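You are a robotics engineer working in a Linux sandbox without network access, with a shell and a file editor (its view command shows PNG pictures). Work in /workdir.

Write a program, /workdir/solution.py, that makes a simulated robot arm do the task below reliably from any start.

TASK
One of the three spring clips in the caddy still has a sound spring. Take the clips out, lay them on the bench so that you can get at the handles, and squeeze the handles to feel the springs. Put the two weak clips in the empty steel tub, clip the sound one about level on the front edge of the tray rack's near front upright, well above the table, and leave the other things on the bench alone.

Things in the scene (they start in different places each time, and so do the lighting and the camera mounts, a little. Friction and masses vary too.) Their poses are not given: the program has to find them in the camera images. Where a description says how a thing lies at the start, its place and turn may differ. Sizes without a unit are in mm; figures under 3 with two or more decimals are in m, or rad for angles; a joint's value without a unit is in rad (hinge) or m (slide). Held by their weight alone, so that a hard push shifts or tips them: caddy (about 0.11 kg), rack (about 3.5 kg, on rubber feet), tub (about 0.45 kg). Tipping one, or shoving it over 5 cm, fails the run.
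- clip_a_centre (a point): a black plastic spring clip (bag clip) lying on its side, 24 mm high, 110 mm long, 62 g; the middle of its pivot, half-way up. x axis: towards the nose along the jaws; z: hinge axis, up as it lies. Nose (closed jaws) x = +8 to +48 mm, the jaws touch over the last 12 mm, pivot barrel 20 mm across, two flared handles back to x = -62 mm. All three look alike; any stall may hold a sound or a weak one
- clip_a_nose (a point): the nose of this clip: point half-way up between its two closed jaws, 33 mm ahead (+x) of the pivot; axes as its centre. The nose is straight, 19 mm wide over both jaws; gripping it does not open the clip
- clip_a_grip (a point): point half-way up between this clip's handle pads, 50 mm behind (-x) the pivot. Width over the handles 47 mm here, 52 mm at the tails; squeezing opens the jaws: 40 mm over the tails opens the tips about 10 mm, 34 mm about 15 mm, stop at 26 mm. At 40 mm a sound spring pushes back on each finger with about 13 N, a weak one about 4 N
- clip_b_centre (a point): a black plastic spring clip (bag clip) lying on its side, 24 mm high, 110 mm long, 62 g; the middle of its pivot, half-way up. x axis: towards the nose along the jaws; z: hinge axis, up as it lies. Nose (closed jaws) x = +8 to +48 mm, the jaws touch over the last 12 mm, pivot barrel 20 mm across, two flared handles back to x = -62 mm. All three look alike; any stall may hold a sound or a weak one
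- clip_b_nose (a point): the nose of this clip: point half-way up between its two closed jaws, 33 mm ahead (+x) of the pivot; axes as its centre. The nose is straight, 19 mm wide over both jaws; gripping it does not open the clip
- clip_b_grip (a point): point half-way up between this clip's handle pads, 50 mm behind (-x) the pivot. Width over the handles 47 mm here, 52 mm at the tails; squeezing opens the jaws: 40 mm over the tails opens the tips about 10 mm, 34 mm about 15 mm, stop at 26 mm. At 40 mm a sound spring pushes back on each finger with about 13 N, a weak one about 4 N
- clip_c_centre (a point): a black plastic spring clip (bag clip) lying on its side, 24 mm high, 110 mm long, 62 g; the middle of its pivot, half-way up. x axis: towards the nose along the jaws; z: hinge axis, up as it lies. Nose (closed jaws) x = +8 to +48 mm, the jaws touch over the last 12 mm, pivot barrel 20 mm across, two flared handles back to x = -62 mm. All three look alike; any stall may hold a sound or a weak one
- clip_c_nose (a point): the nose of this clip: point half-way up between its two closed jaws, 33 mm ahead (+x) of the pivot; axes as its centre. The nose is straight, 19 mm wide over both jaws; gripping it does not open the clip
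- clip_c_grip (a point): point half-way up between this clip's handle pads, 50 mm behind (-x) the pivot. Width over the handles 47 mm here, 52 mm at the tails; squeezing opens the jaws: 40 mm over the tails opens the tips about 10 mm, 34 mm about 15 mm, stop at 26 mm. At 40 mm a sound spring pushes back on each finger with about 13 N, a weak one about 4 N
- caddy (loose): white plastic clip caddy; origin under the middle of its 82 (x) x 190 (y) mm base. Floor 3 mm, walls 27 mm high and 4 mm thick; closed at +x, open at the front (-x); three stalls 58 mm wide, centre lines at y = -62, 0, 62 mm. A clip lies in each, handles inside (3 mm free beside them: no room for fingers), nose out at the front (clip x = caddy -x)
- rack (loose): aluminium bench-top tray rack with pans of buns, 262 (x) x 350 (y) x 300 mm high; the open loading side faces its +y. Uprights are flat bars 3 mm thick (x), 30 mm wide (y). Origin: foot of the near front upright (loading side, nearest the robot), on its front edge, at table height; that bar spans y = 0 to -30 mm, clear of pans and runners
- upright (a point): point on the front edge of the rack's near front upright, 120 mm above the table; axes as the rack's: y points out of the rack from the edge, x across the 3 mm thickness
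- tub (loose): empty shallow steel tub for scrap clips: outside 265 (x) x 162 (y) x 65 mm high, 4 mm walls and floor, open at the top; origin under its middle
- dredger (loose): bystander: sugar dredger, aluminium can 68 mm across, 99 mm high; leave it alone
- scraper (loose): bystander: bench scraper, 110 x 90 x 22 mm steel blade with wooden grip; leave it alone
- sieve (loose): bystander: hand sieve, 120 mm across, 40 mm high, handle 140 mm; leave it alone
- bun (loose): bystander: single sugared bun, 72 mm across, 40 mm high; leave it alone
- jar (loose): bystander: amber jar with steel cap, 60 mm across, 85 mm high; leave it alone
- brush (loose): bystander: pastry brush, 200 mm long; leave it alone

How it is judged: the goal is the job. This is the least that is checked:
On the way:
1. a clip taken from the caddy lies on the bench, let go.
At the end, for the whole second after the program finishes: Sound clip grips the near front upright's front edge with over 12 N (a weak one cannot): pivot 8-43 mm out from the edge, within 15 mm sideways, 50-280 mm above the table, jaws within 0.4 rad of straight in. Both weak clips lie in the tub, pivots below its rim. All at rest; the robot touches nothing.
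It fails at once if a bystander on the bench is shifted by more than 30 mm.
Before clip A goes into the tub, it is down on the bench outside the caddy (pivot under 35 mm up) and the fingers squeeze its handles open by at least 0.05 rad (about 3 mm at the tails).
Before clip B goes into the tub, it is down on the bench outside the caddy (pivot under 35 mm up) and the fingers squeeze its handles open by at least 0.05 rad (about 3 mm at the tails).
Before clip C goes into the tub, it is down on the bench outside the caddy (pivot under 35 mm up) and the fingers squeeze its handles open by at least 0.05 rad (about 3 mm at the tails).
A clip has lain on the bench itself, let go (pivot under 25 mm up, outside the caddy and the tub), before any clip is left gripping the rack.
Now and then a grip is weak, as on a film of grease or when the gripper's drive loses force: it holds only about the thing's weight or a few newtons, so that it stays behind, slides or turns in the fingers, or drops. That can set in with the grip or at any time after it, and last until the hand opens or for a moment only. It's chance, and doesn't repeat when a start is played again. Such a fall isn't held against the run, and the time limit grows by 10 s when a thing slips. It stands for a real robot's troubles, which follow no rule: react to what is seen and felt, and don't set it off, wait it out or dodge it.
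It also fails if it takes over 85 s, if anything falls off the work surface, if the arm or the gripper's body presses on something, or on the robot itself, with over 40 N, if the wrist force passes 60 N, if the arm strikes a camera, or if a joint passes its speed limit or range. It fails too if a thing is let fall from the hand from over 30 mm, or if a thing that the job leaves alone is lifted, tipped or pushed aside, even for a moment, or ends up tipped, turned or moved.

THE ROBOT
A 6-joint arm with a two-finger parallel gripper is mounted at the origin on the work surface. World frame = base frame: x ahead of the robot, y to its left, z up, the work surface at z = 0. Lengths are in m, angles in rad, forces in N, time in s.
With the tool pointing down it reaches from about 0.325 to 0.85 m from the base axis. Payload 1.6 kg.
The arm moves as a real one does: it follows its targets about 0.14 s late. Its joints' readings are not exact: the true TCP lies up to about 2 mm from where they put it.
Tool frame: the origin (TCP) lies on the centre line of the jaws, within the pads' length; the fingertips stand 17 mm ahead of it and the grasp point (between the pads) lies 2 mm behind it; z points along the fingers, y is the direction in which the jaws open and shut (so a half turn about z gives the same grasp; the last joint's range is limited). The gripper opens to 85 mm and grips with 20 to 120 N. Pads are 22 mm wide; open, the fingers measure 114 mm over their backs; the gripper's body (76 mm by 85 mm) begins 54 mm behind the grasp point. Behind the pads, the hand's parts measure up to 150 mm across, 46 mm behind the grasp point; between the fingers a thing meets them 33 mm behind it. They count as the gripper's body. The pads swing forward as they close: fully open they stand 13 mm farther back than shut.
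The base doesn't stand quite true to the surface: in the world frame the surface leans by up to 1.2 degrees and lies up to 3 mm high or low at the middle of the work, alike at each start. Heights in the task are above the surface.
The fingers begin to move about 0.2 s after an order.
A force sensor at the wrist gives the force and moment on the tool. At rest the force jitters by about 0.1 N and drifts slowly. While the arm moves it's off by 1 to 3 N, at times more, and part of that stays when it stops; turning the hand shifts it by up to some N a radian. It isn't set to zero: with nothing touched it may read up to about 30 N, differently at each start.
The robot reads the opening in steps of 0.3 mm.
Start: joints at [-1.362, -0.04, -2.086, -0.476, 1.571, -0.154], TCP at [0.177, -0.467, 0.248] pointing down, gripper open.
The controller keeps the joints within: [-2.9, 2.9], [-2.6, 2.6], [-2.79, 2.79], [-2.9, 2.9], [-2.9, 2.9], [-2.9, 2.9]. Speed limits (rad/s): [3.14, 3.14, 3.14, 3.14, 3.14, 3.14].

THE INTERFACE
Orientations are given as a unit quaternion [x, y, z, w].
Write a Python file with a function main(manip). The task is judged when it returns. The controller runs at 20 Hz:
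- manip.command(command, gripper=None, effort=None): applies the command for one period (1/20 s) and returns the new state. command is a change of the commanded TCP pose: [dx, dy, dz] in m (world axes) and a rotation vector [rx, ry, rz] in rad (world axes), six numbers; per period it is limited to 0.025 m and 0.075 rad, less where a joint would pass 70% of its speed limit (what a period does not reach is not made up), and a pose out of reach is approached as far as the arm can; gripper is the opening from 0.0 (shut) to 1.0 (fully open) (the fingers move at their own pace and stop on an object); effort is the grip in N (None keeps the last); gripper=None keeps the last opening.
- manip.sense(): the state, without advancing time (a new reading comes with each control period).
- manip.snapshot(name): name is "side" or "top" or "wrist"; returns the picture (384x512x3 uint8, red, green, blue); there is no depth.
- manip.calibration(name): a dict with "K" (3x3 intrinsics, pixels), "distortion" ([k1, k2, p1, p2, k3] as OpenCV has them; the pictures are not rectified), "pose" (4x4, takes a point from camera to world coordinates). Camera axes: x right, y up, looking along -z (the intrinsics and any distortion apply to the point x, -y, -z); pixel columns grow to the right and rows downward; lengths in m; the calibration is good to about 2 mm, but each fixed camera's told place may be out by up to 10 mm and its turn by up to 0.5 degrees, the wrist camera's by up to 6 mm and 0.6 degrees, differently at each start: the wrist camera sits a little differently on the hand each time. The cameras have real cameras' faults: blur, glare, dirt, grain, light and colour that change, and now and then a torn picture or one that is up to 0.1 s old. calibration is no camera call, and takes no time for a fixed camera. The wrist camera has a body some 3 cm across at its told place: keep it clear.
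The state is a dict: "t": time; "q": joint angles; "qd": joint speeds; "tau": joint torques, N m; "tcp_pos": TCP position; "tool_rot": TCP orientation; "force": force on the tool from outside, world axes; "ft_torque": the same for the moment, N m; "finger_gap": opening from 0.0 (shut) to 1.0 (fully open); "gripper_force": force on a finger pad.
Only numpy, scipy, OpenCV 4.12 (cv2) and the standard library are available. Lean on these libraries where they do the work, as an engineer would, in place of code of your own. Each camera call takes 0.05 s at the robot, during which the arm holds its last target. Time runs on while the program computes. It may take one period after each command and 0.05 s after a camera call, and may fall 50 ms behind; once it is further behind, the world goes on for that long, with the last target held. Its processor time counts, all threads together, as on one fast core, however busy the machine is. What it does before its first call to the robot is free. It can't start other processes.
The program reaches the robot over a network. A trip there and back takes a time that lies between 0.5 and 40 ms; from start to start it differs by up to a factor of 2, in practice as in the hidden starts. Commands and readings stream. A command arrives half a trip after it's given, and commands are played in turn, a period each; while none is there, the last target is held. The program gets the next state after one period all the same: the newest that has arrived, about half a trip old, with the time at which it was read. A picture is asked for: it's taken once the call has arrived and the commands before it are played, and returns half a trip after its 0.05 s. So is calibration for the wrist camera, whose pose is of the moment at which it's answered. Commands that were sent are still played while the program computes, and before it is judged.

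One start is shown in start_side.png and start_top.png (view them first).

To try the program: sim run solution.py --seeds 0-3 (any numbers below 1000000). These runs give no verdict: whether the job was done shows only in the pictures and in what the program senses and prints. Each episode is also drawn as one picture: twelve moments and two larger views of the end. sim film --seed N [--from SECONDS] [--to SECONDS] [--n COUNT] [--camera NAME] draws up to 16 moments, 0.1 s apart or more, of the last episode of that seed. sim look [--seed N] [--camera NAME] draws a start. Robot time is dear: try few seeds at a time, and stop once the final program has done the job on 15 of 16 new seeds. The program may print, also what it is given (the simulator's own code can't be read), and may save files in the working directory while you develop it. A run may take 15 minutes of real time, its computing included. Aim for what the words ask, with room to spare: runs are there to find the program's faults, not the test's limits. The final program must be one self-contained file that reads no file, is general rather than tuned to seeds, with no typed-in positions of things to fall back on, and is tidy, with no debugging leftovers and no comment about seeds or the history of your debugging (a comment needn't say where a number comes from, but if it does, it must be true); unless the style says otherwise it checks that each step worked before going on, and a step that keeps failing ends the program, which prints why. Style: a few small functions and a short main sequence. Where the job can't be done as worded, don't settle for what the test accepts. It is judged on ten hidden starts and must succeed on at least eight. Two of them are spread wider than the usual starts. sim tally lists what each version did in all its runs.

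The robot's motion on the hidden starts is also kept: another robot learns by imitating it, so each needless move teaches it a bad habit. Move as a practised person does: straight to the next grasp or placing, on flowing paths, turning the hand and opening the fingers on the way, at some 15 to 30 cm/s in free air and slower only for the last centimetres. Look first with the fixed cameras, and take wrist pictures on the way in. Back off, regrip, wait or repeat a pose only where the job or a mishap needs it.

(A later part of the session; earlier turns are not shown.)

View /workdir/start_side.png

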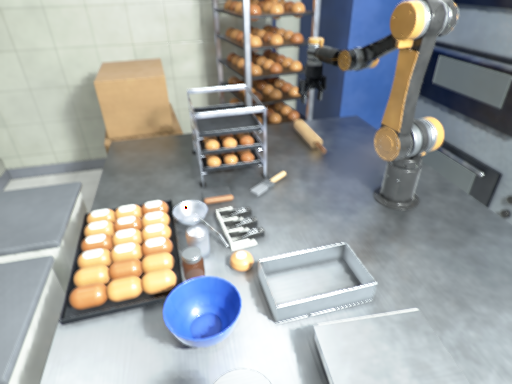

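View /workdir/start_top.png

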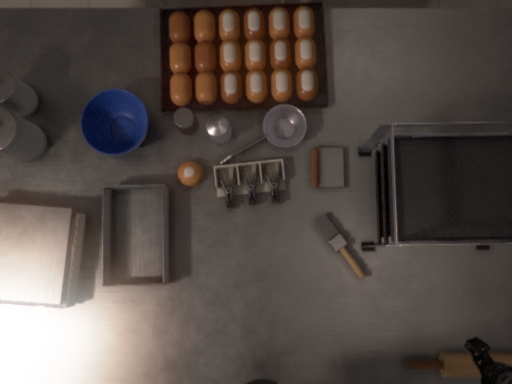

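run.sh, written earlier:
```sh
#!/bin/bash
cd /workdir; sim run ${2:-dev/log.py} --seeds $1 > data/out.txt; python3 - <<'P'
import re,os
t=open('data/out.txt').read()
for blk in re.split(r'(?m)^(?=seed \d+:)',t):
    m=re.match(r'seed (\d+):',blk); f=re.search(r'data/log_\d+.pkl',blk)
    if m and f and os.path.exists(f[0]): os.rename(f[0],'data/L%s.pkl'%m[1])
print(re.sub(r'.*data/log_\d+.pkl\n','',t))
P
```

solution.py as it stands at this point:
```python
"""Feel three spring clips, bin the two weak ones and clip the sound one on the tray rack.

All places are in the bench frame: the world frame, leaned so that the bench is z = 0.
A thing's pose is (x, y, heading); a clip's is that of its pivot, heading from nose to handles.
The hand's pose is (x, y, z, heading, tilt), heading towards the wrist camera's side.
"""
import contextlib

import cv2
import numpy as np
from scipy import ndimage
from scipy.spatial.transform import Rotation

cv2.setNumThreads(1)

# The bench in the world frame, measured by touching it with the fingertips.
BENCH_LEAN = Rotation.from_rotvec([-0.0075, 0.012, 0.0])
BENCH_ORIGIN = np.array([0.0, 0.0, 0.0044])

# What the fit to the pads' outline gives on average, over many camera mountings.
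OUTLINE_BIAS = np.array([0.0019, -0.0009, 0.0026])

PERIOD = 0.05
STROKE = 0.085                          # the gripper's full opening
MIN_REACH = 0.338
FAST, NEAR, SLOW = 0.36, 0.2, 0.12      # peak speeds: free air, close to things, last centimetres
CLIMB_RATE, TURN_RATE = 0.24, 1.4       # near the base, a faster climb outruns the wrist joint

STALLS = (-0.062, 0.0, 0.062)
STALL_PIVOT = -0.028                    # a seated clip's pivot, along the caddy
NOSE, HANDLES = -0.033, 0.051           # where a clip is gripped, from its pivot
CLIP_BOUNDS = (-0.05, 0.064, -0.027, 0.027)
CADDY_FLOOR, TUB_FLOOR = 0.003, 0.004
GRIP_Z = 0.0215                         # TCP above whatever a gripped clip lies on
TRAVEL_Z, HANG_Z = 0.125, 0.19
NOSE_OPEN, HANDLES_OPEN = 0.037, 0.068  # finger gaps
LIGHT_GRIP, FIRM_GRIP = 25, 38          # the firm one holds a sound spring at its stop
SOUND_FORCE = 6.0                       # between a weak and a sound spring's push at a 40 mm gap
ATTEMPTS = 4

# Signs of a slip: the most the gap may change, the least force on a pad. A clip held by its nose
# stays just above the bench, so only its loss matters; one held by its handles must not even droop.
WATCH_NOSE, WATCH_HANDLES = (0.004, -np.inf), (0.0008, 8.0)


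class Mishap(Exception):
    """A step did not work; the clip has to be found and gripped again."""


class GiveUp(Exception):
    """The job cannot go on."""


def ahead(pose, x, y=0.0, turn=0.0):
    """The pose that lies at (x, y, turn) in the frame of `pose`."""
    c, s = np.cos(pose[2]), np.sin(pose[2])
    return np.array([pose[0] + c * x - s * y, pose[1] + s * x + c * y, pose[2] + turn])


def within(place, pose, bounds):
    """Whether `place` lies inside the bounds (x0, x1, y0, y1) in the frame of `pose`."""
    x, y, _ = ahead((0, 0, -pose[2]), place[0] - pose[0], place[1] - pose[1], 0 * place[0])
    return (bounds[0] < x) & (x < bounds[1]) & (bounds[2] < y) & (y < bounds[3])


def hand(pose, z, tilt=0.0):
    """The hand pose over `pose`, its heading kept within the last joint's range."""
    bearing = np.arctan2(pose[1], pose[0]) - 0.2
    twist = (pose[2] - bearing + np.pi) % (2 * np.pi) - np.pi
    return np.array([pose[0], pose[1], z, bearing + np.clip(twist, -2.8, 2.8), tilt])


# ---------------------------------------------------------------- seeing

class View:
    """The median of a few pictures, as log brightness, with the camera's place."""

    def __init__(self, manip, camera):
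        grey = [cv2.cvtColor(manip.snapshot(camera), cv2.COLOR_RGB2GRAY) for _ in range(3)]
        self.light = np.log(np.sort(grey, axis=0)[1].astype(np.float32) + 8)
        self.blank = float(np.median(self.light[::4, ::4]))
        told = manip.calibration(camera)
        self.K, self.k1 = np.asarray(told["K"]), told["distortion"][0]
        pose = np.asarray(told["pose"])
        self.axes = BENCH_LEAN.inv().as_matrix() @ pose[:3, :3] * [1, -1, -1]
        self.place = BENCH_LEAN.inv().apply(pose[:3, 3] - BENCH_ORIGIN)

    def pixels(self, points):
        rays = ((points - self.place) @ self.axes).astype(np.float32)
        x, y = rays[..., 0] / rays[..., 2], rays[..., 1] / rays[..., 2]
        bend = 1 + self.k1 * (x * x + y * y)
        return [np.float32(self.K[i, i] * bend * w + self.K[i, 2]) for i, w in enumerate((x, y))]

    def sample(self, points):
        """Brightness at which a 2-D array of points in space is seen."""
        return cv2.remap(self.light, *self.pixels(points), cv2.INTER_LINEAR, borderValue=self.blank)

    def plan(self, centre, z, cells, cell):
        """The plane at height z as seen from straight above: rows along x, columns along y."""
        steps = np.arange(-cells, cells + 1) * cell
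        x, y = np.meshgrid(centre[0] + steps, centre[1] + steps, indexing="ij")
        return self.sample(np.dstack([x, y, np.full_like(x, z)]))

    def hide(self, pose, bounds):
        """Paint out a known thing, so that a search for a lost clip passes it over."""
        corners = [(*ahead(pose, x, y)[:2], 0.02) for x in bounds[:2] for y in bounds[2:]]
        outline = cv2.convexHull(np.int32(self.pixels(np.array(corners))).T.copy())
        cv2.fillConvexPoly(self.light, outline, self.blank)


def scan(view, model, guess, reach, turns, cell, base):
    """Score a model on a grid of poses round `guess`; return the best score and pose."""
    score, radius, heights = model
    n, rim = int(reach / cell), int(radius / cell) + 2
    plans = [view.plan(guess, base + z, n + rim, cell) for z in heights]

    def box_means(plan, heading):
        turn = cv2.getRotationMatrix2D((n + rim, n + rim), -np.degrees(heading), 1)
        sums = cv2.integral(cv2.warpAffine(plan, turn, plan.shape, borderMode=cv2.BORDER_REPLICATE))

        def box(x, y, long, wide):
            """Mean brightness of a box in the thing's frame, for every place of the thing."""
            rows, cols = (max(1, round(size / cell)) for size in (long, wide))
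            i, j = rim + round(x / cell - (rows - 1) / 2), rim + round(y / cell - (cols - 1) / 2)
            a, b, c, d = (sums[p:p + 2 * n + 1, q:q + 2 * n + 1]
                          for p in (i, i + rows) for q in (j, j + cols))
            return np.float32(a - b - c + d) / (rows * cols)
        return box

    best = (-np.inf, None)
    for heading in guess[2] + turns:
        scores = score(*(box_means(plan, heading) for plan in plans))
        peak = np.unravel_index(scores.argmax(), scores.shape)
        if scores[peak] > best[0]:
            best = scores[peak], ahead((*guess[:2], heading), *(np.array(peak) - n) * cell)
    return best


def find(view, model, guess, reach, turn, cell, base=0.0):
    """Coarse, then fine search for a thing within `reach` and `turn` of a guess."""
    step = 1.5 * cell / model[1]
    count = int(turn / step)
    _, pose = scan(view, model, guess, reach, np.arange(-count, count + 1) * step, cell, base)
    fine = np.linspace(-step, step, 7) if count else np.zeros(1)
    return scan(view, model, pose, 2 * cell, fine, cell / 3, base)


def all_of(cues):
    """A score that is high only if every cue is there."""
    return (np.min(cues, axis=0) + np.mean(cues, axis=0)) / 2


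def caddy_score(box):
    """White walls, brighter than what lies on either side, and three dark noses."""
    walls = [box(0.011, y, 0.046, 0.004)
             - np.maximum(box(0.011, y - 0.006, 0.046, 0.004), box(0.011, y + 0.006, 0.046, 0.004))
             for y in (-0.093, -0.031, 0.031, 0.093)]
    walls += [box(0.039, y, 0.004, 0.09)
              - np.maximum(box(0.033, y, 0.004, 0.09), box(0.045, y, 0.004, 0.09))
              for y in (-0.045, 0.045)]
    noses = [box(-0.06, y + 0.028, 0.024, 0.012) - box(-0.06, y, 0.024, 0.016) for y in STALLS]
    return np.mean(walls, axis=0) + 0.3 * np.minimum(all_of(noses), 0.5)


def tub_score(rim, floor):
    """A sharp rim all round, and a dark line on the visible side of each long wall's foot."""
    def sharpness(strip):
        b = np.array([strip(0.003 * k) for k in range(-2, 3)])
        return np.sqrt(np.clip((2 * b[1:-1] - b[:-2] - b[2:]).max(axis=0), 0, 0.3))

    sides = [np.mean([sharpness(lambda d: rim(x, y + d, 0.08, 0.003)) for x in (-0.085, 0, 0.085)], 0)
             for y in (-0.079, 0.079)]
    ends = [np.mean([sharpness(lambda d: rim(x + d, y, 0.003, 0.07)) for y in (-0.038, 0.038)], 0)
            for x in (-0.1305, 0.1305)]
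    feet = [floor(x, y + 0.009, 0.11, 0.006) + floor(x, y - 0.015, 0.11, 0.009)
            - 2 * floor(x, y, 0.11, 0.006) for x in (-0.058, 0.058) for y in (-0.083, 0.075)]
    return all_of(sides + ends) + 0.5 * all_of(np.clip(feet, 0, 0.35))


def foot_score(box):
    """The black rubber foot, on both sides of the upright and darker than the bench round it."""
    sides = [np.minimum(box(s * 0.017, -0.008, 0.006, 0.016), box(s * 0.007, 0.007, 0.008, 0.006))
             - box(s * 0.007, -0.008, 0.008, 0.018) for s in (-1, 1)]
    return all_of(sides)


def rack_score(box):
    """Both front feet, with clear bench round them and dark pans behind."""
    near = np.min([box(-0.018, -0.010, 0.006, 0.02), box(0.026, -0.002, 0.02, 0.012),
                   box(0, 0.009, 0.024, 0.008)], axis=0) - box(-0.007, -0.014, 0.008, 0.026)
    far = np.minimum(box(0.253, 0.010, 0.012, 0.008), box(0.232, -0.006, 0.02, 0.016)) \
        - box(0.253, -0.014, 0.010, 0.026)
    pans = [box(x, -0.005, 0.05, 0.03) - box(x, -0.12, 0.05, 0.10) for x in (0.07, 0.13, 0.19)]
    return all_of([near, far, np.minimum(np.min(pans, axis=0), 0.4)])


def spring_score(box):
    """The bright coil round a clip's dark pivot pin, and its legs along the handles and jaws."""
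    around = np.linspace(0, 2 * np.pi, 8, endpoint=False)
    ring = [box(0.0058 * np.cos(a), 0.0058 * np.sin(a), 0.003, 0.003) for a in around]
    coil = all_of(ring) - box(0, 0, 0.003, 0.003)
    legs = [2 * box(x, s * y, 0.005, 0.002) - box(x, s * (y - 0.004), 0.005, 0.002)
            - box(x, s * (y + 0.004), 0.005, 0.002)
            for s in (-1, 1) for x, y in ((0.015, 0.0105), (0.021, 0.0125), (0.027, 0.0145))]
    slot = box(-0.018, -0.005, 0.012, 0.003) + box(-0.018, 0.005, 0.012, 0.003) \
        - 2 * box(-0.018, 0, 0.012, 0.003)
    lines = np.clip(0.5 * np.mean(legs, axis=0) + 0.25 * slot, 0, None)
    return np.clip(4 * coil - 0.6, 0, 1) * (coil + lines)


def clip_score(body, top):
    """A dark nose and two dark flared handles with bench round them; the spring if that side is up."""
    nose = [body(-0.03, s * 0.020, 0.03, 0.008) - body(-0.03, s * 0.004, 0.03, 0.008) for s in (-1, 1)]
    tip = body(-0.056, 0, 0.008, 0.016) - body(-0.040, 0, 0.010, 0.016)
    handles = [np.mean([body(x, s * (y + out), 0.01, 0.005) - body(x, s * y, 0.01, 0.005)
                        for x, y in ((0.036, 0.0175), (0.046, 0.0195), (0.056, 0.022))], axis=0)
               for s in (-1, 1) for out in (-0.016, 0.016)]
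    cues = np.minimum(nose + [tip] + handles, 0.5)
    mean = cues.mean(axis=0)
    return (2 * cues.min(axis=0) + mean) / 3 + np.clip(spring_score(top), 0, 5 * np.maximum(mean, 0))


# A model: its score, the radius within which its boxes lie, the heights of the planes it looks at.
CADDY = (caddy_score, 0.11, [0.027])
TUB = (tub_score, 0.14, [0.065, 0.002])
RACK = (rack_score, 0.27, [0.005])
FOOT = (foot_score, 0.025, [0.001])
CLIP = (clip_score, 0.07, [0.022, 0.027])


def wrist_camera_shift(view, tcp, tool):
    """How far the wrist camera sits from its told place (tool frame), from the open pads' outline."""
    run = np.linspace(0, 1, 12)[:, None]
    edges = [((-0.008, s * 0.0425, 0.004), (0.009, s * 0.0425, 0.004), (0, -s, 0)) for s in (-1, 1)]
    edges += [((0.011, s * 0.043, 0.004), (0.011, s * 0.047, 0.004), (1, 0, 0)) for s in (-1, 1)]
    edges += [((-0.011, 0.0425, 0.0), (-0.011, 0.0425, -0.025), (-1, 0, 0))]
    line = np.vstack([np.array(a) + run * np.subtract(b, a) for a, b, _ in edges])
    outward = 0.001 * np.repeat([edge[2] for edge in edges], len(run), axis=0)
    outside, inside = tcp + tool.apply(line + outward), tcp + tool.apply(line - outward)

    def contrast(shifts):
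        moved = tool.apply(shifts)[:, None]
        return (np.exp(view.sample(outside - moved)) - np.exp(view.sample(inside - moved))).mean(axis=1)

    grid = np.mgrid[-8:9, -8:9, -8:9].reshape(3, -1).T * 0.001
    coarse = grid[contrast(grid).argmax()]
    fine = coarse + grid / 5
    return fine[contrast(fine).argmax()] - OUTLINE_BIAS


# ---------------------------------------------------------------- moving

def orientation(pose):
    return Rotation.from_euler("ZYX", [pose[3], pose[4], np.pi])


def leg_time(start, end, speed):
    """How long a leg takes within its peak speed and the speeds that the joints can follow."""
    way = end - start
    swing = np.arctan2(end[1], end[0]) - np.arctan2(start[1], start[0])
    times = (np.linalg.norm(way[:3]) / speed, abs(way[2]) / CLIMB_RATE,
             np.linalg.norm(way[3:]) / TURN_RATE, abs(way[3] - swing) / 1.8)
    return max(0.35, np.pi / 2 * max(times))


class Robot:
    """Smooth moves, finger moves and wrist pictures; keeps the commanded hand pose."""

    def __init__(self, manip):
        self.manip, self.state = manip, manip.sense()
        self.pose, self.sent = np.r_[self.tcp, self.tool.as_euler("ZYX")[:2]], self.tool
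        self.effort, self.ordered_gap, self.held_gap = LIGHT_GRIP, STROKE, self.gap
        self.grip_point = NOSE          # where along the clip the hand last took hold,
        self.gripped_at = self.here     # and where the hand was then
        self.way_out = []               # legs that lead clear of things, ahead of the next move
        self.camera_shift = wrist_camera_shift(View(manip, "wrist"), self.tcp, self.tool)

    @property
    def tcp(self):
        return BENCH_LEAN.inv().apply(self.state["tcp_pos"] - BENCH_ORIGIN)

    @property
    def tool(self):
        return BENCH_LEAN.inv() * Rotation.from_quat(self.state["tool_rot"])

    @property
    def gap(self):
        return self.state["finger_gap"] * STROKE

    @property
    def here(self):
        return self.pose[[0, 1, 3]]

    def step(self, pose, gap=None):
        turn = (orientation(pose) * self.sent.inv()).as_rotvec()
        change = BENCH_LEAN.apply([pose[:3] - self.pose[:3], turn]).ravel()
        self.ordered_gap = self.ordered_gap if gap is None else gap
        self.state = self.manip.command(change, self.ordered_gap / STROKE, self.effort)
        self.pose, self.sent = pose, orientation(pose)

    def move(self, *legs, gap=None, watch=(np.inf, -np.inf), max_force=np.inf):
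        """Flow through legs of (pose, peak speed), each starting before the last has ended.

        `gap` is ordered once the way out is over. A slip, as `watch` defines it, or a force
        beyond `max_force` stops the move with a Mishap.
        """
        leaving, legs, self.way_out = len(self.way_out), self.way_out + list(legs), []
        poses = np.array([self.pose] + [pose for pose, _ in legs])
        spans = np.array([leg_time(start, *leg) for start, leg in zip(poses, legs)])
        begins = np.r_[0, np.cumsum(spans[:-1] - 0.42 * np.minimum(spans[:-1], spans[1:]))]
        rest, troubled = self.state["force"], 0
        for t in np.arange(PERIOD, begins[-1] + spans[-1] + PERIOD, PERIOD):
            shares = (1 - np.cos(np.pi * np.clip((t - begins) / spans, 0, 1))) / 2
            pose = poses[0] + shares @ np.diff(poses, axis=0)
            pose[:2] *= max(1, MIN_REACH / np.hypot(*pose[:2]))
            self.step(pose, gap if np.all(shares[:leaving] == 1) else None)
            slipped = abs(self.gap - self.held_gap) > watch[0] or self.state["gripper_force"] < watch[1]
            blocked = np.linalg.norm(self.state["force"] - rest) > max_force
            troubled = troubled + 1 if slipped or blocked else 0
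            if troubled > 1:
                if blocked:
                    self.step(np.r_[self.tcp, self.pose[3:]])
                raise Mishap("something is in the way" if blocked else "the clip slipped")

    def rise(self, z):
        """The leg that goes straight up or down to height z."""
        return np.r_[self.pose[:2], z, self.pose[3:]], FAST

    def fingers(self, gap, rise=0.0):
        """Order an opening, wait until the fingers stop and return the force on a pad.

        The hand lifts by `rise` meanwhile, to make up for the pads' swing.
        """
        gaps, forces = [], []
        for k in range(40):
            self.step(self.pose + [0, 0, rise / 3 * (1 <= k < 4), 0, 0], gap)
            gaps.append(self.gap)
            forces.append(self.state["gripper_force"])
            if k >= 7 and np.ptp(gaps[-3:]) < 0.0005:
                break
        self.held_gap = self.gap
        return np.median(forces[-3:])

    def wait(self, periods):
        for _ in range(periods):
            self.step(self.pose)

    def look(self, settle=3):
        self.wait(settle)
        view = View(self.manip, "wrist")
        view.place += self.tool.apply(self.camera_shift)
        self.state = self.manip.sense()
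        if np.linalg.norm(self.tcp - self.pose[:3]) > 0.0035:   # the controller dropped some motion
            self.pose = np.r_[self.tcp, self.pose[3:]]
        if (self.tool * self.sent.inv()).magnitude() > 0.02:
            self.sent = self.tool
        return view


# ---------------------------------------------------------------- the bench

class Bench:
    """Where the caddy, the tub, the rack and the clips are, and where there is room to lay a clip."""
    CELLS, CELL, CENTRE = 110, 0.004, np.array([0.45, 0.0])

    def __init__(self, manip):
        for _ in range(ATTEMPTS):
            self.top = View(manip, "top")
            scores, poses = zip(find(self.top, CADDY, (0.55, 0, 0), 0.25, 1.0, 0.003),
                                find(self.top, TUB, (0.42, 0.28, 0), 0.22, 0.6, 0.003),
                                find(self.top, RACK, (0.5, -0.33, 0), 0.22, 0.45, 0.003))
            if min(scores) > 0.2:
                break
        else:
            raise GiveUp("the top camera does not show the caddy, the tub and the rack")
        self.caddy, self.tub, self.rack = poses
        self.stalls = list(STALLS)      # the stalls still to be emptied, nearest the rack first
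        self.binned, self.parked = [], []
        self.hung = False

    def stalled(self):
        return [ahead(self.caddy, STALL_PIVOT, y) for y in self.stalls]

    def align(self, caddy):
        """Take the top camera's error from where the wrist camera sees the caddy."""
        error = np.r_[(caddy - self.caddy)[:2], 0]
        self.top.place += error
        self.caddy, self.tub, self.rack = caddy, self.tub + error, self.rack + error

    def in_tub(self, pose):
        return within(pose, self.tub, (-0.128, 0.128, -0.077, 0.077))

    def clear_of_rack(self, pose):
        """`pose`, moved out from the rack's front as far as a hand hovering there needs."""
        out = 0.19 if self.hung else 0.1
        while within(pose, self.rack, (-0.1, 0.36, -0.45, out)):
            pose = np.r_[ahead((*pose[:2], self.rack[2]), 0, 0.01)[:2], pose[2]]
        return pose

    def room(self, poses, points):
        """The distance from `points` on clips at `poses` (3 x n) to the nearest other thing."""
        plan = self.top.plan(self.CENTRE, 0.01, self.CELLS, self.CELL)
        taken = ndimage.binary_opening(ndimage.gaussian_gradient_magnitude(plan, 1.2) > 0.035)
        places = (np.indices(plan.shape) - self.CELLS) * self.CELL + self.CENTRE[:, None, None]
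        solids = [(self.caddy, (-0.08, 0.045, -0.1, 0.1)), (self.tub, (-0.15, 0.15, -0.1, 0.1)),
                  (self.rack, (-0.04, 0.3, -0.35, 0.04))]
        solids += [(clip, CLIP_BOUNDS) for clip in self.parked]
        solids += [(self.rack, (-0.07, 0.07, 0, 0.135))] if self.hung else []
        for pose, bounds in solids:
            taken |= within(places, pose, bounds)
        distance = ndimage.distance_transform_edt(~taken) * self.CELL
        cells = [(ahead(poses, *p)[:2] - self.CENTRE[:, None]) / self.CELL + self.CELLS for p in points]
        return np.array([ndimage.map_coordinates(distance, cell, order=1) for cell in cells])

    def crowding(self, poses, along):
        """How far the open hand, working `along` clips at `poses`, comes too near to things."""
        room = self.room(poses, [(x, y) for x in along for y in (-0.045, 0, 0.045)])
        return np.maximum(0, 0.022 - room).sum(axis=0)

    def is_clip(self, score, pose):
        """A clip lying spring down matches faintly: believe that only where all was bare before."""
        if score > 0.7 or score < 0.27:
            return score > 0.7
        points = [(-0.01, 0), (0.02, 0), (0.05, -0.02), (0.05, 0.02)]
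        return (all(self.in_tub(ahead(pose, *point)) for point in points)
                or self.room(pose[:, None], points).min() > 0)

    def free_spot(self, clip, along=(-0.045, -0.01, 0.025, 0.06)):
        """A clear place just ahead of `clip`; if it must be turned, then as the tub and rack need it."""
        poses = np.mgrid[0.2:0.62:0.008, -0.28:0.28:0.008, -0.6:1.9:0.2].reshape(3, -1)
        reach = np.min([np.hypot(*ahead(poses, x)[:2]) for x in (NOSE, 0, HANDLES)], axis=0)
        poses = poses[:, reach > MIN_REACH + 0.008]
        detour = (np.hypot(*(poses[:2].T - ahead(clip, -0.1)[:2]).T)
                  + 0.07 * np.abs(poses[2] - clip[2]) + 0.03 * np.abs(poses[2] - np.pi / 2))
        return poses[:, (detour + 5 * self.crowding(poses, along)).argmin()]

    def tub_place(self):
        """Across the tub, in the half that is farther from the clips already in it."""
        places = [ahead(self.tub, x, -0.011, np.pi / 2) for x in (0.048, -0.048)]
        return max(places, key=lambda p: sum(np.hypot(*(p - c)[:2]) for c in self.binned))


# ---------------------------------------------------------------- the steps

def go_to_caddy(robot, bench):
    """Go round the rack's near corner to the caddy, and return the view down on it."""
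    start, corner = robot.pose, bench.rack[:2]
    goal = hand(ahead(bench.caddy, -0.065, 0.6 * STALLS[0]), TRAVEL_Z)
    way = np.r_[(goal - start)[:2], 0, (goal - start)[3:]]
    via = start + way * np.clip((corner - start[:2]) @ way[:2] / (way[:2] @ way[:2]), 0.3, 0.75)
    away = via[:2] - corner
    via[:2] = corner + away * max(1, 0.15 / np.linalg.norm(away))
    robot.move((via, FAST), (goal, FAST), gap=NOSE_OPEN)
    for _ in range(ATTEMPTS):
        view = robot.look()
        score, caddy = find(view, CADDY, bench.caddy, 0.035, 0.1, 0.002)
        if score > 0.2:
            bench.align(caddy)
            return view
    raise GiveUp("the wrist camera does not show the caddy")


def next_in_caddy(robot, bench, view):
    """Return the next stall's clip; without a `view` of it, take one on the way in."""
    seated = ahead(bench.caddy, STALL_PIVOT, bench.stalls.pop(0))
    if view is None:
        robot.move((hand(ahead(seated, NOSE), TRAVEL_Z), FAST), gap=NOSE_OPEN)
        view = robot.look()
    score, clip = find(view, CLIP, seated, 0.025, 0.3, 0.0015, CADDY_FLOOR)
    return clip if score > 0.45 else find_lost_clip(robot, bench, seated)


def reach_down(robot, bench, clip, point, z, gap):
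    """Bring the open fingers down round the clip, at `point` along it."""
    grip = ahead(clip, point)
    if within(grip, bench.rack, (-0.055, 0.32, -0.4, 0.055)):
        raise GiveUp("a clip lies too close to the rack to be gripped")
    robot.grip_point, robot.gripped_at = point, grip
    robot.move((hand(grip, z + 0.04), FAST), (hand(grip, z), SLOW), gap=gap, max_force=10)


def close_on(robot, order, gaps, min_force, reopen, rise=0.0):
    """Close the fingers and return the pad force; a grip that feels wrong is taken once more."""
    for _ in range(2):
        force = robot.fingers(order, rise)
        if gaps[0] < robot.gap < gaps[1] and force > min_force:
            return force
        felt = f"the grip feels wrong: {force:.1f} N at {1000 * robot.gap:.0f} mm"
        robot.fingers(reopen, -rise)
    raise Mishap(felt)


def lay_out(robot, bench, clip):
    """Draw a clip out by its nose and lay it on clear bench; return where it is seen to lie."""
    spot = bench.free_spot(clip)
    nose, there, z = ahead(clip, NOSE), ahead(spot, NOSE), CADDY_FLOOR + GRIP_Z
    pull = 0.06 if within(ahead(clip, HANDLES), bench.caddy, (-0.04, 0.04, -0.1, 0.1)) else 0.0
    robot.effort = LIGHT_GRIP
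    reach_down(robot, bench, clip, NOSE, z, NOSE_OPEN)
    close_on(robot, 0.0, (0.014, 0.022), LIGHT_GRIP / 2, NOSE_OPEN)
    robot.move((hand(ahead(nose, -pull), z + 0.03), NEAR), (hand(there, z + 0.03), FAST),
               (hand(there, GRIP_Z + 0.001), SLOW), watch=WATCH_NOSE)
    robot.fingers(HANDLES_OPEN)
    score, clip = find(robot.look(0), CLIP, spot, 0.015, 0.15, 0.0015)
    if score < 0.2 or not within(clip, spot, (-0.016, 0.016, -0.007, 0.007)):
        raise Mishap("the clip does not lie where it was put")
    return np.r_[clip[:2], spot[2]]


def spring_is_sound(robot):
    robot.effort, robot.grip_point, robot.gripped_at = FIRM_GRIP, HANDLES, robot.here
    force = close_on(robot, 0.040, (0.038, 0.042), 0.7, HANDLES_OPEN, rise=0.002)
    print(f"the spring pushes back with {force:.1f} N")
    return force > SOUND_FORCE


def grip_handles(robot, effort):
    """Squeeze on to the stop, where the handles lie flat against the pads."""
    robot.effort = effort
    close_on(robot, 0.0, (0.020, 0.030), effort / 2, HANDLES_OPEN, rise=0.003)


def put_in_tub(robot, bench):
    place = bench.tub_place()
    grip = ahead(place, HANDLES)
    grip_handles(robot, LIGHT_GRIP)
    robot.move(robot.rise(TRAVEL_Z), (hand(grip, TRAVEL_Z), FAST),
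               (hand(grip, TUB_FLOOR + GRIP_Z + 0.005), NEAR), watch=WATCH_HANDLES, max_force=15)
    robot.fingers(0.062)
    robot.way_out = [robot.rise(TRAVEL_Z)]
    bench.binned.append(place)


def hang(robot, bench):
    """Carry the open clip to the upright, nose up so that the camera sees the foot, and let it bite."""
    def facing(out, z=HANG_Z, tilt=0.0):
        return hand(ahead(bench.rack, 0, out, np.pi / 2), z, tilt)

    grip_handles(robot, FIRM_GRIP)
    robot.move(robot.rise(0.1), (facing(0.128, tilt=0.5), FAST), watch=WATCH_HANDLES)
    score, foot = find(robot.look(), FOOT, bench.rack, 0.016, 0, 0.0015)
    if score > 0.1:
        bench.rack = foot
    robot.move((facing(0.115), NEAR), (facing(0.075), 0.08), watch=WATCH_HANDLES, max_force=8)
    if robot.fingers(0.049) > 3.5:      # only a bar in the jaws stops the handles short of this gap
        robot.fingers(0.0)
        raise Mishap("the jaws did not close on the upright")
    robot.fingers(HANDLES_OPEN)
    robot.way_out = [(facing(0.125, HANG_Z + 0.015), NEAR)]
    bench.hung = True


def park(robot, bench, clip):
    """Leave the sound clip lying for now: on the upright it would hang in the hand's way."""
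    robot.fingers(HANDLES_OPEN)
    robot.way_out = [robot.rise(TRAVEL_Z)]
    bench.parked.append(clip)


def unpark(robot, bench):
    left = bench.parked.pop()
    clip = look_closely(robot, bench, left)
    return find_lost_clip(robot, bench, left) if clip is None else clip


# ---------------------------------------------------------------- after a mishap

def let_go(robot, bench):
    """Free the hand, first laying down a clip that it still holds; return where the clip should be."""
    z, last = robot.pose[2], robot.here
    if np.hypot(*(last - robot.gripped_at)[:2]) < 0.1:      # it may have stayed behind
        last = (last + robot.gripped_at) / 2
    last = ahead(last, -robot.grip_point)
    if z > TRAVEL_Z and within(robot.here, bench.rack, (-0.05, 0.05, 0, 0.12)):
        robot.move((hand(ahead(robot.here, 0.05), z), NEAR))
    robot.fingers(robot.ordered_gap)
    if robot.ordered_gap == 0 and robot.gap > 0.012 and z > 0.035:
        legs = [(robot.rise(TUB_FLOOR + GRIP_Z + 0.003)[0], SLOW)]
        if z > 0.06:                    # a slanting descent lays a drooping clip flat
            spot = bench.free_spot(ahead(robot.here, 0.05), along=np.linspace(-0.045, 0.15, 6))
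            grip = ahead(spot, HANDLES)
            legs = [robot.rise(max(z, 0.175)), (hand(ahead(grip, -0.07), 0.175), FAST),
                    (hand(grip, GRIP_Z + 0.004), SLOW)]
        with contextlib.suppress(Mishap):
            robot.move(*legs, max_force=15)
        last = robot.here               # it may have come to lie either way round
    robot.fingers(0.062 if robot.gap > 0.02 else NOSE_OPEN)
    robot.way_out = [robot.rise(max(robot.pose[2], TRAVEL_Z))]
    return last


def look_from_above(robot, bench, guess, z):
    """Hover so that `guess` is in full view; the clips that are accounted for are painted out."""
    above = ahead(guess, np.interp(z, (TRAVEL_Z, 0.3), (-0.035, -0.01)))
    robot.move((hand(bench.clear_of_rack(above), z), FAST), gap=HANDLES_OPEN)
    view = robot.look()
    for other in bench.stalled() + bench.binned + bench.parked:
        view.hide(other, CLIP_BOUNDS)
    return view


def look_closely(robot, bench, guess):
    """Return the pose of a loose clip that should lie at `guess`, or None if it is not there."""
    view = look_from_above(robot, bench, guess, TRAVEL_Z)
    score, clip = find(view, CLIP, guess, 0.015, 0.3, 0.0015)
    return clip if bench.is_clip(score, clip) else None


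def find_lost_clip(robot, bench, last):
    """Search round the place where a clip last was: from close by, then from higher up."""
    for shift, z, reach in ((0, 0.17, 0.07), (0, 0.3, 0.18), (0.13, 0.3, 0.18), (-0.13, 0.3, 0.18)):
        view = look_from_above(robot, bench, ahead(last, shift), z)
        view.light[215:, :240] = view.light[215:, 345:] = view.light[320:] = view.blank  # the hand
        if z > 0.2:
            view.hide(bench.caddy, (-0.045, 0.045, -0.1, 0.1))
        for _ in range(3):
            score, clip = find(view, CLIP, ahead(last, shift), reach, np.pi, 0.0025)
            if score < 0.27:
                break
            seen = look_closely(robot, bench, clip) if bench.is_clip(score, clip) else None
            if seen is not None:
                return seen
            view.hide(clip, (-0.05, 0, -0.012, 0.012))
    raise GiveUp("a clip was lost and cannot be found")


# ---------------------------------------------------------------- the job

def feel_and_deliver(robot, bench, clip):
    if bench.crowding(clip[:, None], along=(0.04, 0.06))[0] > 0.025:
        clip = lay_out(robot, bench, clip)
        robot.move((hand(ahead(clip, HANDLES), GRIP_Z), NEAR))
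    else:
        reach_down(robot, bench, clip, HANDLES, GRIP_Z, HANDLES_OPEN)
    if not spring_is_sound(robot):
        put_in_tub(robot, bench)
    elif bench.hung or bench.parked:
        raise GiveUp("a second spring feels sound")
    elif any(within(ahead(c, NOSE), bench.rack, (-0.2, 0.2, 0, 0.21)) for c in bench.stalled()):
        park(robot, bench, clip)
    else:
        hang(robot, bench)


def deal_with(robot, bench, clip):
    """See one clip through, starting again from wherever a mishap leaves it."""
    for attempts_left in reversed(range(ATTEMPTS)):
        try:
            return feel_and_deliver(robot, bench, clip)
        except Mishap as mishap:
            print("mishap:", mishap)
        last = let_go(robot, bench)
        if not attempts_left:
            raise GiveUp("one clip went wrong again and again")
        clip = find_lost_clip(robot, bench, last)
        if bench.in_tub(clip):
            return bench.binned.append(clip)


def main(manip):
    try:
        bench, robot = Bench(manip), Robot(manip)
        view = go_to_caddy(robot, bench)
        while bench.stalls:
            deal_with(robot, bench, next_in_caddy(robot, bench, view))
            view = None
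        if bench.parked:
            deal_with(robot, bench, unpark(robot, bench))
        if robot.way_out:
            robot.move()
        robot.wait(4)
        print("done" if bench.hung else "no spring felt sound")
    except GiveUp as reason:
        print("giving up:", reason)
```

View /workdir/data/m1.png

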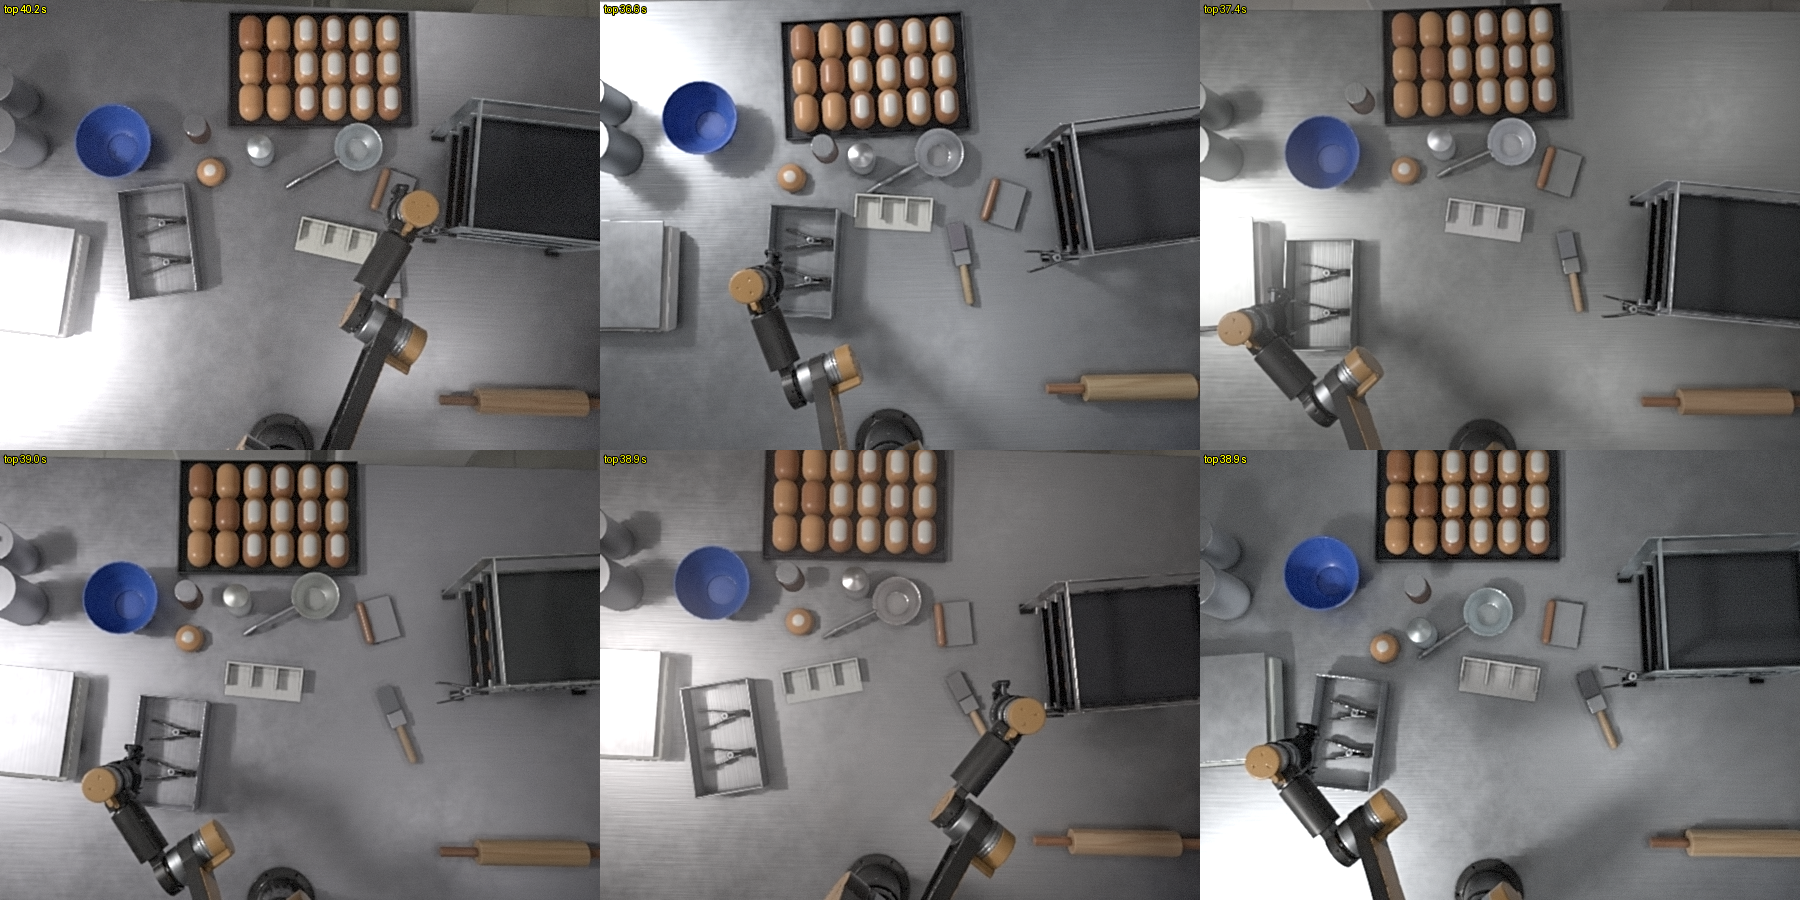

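```bash
cd /workdir; python3 - <<'E'
s=open('solution.py').read()
def rep(a,b,n=1):
    global s
    assert s.count(a)==n,(a,s.count(a)); s=s.replace(a,b)
a=s.index("    def facing("); b=s.index("    if robot.fingers(0.049)")
s=s[:a]+'''    def facing(upright, out, z=HANG_Z, tilt=0.0):
        return hand(ahead(upright, 0, out, np.pi / 2), z, tilt)

    grip_handles(robot, FIRM_GRIP)
    robot.move(robot.rise(0.1), (facing(bench.rack, 0.128, tilt=0.5), FAST), watch=WATCH_HANDLES)
    score, foot = find(robot.look(), FOOT, bench.rack, 0.018, 0, 0.0015)
    upright = foot if score > 0.1 else bench.rack
    robot.move((facing(upright, 0.115), NEAR), (facing(upright, 0.075), 0.08),
               watch=WATCH_HANDLES, max_force=8)
'''+s[b:]
rep("facing(0.125,","facing(upright, 0.125,")
rep("    return np.r_[clip[:2], spot[2]]\n","    return ahead(spot, relative(clip, spot)[0])     # the fingers have centred it sideways\n")
rep('''def within(place, pose, bounds):
    """Whether `place` lies inside the bounds (x0, x1, y0, y1) in the frame of `pose`."""
    x, y, _ = ahead((0, 0, -pose[2]), place[0] - pose[0], place[1] - pose[1], 0 * place[0])
''','''def relative(place, pose):
    """The (x, y) of `place` in the frame of `pose`."""
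    c, s, x, y = np.cos(pose[2]), np.sin(pose[2]), place[0] - pose[0], place[1] - pose[1]
    return c * x + s * y, c * y - s * x


def within(place, pose, bounds):
    """Whether `place` lies inside the bounds (x0, x1, y0, y1) in the frame of `pose`."""
    x, y = relative(place, pose)
''')
rep('''"""A clear place just ahead of `clip`; if it must be turned, then as the tub and rack need it."""''','''"""A clear place just ahead of `clip`, turned if need be as the tub and rack want it."""''')
rep('''    def __init__(self, manip):
        for _ in range(ATTEMPTS):
''','''    def __init__(self, manip):
        """Search the middle of the bench for the caddy, its left for the tub, its right for the rack."""
        for _ in range(ATTEMPTS):
''')
rep("its left for the tub, its right for the rack","the left for the tub, the right for the rack")
rep('"""Search the middle of the bench for the caddy,','"""Search the bench\'s middle for the caddy,')
rep("ahead(robot.here, 0.05), along","ahead(robot.here, 0.05), along")
rep('''            return bench.binned.append(clip)
''','''            bench.binned.append(clip)
            return
''')
rep('''            return feel_and_deliver(robot, bench, clip)
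''','''            feel_and_deliver(robot, bench, clip)
            return
''')
rep('''def feel_and_deliver(robot, bench, clip):
''','''def feel_and_deliver(robot, bench, clip):
    """Lay the clip out if its handles are hemmed in, feel its spring and take it where it belongs."""
''')
rep('''def spring_is_sound(robot):
''','''def spring_is_sound(robot):
    """Squeeze the handles between the open fingers to a 40 mm gap, and feel them push back."""
''')
open('solution.py','w').write(s)
E
echo '[["foot",1,0,0.035]]' > dev/plan.json; dev/run.sh 23 dev/inject.py | grep -v "clip_ 1"; rm -rf __pycache__; sim run solution.py --seeds 100-107
```

```text
seed 23: ran (48.06 s, 0.78 s of it while the program computed)
  peaks (forces smoothed over 0.04 s; joint_speed as a share of its limit): {'wrist_N': 10.67, 'joint_speed': 0.56}
  printed:
      caddy 0.62 [ 0.5282  0.024  -0.2591] d [ -21.8   24.  -259.1]
      tub_s 0.45 [ 0.3642  0.3356 -0.1607] d [ -55.8   55.6 -160.7]
      rack_ 0.57 [ 0.5514 -0.4156 -0.1222] d [  51.4  -85.6 -122.2]
      caddy 0.66 [ 0.5279  0.0282 -0.25  ] d [-0.3  4.2  9.1]
    the spring pushes back with 2.8 N
    the spring pushes back with 11.2 N
      foot_ 0.35 [ 0.56   -0.4129 -0.1222] d [ 8.9 -1.6  0. ]
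      INJECT foot
      bar 8.0
    mishap: the jaws did not close on the upright
      clip_ 0.90 [ 0.5225 -0.2806  1.5821] d [  4.  -51.6 -17.9]
    the spring pushes back with 11.2 N
      foot_ 0.35 [ 0.5587 -0.4153 -0.1222] d [ 7.6 -4.   0. ]
      bar 0.4
    the spring pushes back with 2.8 N
    done
    end 46.75
seed 23 drawn, picture: /workdir/pics/film_54_23.png
1 run

seed 100: ran (37.22 s, 0.6 s of it while the program computed)
  peaks (forces smoothed over 0.04 s; joint_speed as a share of its limit): {'wrist_N': 6.85, 'joint_speed': 0.58}
  printed:
    the spring pushes back with 2.5 N
    the spring pushes back with 10.7 N
    the spring pushes back with 2.6 N
    done
seed 101: ran (36.9 s, 0.62 s of it while the program computed)
  peaks (forces smoothed over 0.04 s; joint_speed as a share of its limit): {'wrist_N': 9.61, 'joint_speed': 0.54}
  printed:
    the spring pushes back with 10.7 N
    the spring pushes back with 2.8 N
    the spring pushes back with 2.7 N
    done
seed 102: ran (35.3 s, 0.62 s of it while the program computed)
  peaks (forces smoothed over 0.04 s; joint_speed as a share of its limit): {'wrist_N': 7.21, 'joint_speed': 0.57}
  printed:
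    the spring pushes back with 2.5 N
    the spring pushes back with 10.7 N
    the spring pushes back with 2.5 N
    done
seed 103: ran (38.66 s, 0.59 s of it while the program computed)
  peaks (forces smoothed over 0.04 s; joint_speed as a share of its limit): {'wrist_N': 7.96, 'joint_speed': 0.5}
  printed:
    the spring pushes back with 11.1 N
    the spring pushes back with 2.8 N
    the spring pushes back with 2.9 N
    done
seed 104: ran (35.73 s, 0.59 s of it while the program computed)
  peaks (forces smoothed over 0.04 s; joint_speed as a share of its limit): {'wrist_N': 5.44, 'joint_speed': 0.56}
  printed:
    the spring pushes back with 2.6 N
    the spring pushes back with 12.1 N
    the spring pushes back with 2.9 N
    done
seed 105: ran (37.83 s, 0.63 s of it while the program computed)
  peaks (forces smoothed over 0.04 s; joint_speed as a share of its limit): {'wrist_N': 11.97, 'joint_speed': 0.51}
  printed:
    the spring pushes back with 2.6 N
    the spring pushes back with 2.6 N
    the spring pushes back with 10.7 N
    done
seed 106: ran (35.29 s, 0.6 s of it while the program computed)
  peaks (forces smoothed over 0.04 s; joint_speed as a share of its limit): {'wrist_N': 10.62, 'joint_speed': 0.56}
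  printed:
    the spring pushes back with 2.6 N
    the spring pushes back with 10.7 N
    the spring pushes back with 2.6 N
    done
seed 107: ran (37.23 s, 0.6 s of it while the program computed)
  peaks (forces smoothed over 0.04 s; joint_speed as a share of its limit): {'wrist_N': 12.66, 'joint_speed': 0.56}
  printed:
    the spring pushes back with 2.8 N
    the spring pushes back with 10.7 N
    the spring pushes back with 2.7 N
    done
seed 100 drawn, picture: /workdir/pics/film_62_100.png
seed 101 drawn, picture: /workdir/pics/film_62_101.png
seed 102 drawn, picture: /workdir/pics/film_62_102.png
seed 103 drawn, picture: /workdir/pics/film_62_103.png
seed 104 drawn, picture: /workdir/pics/film_62_104.png
seed 105 drawn, picture: /workdir/pics/film_62_105.png
seed 106 drawn, picture: /workdir/pics/film_62_106.png
seed 107 drawn, picture: /workdir/pics/film_62_107.png
8 run
```

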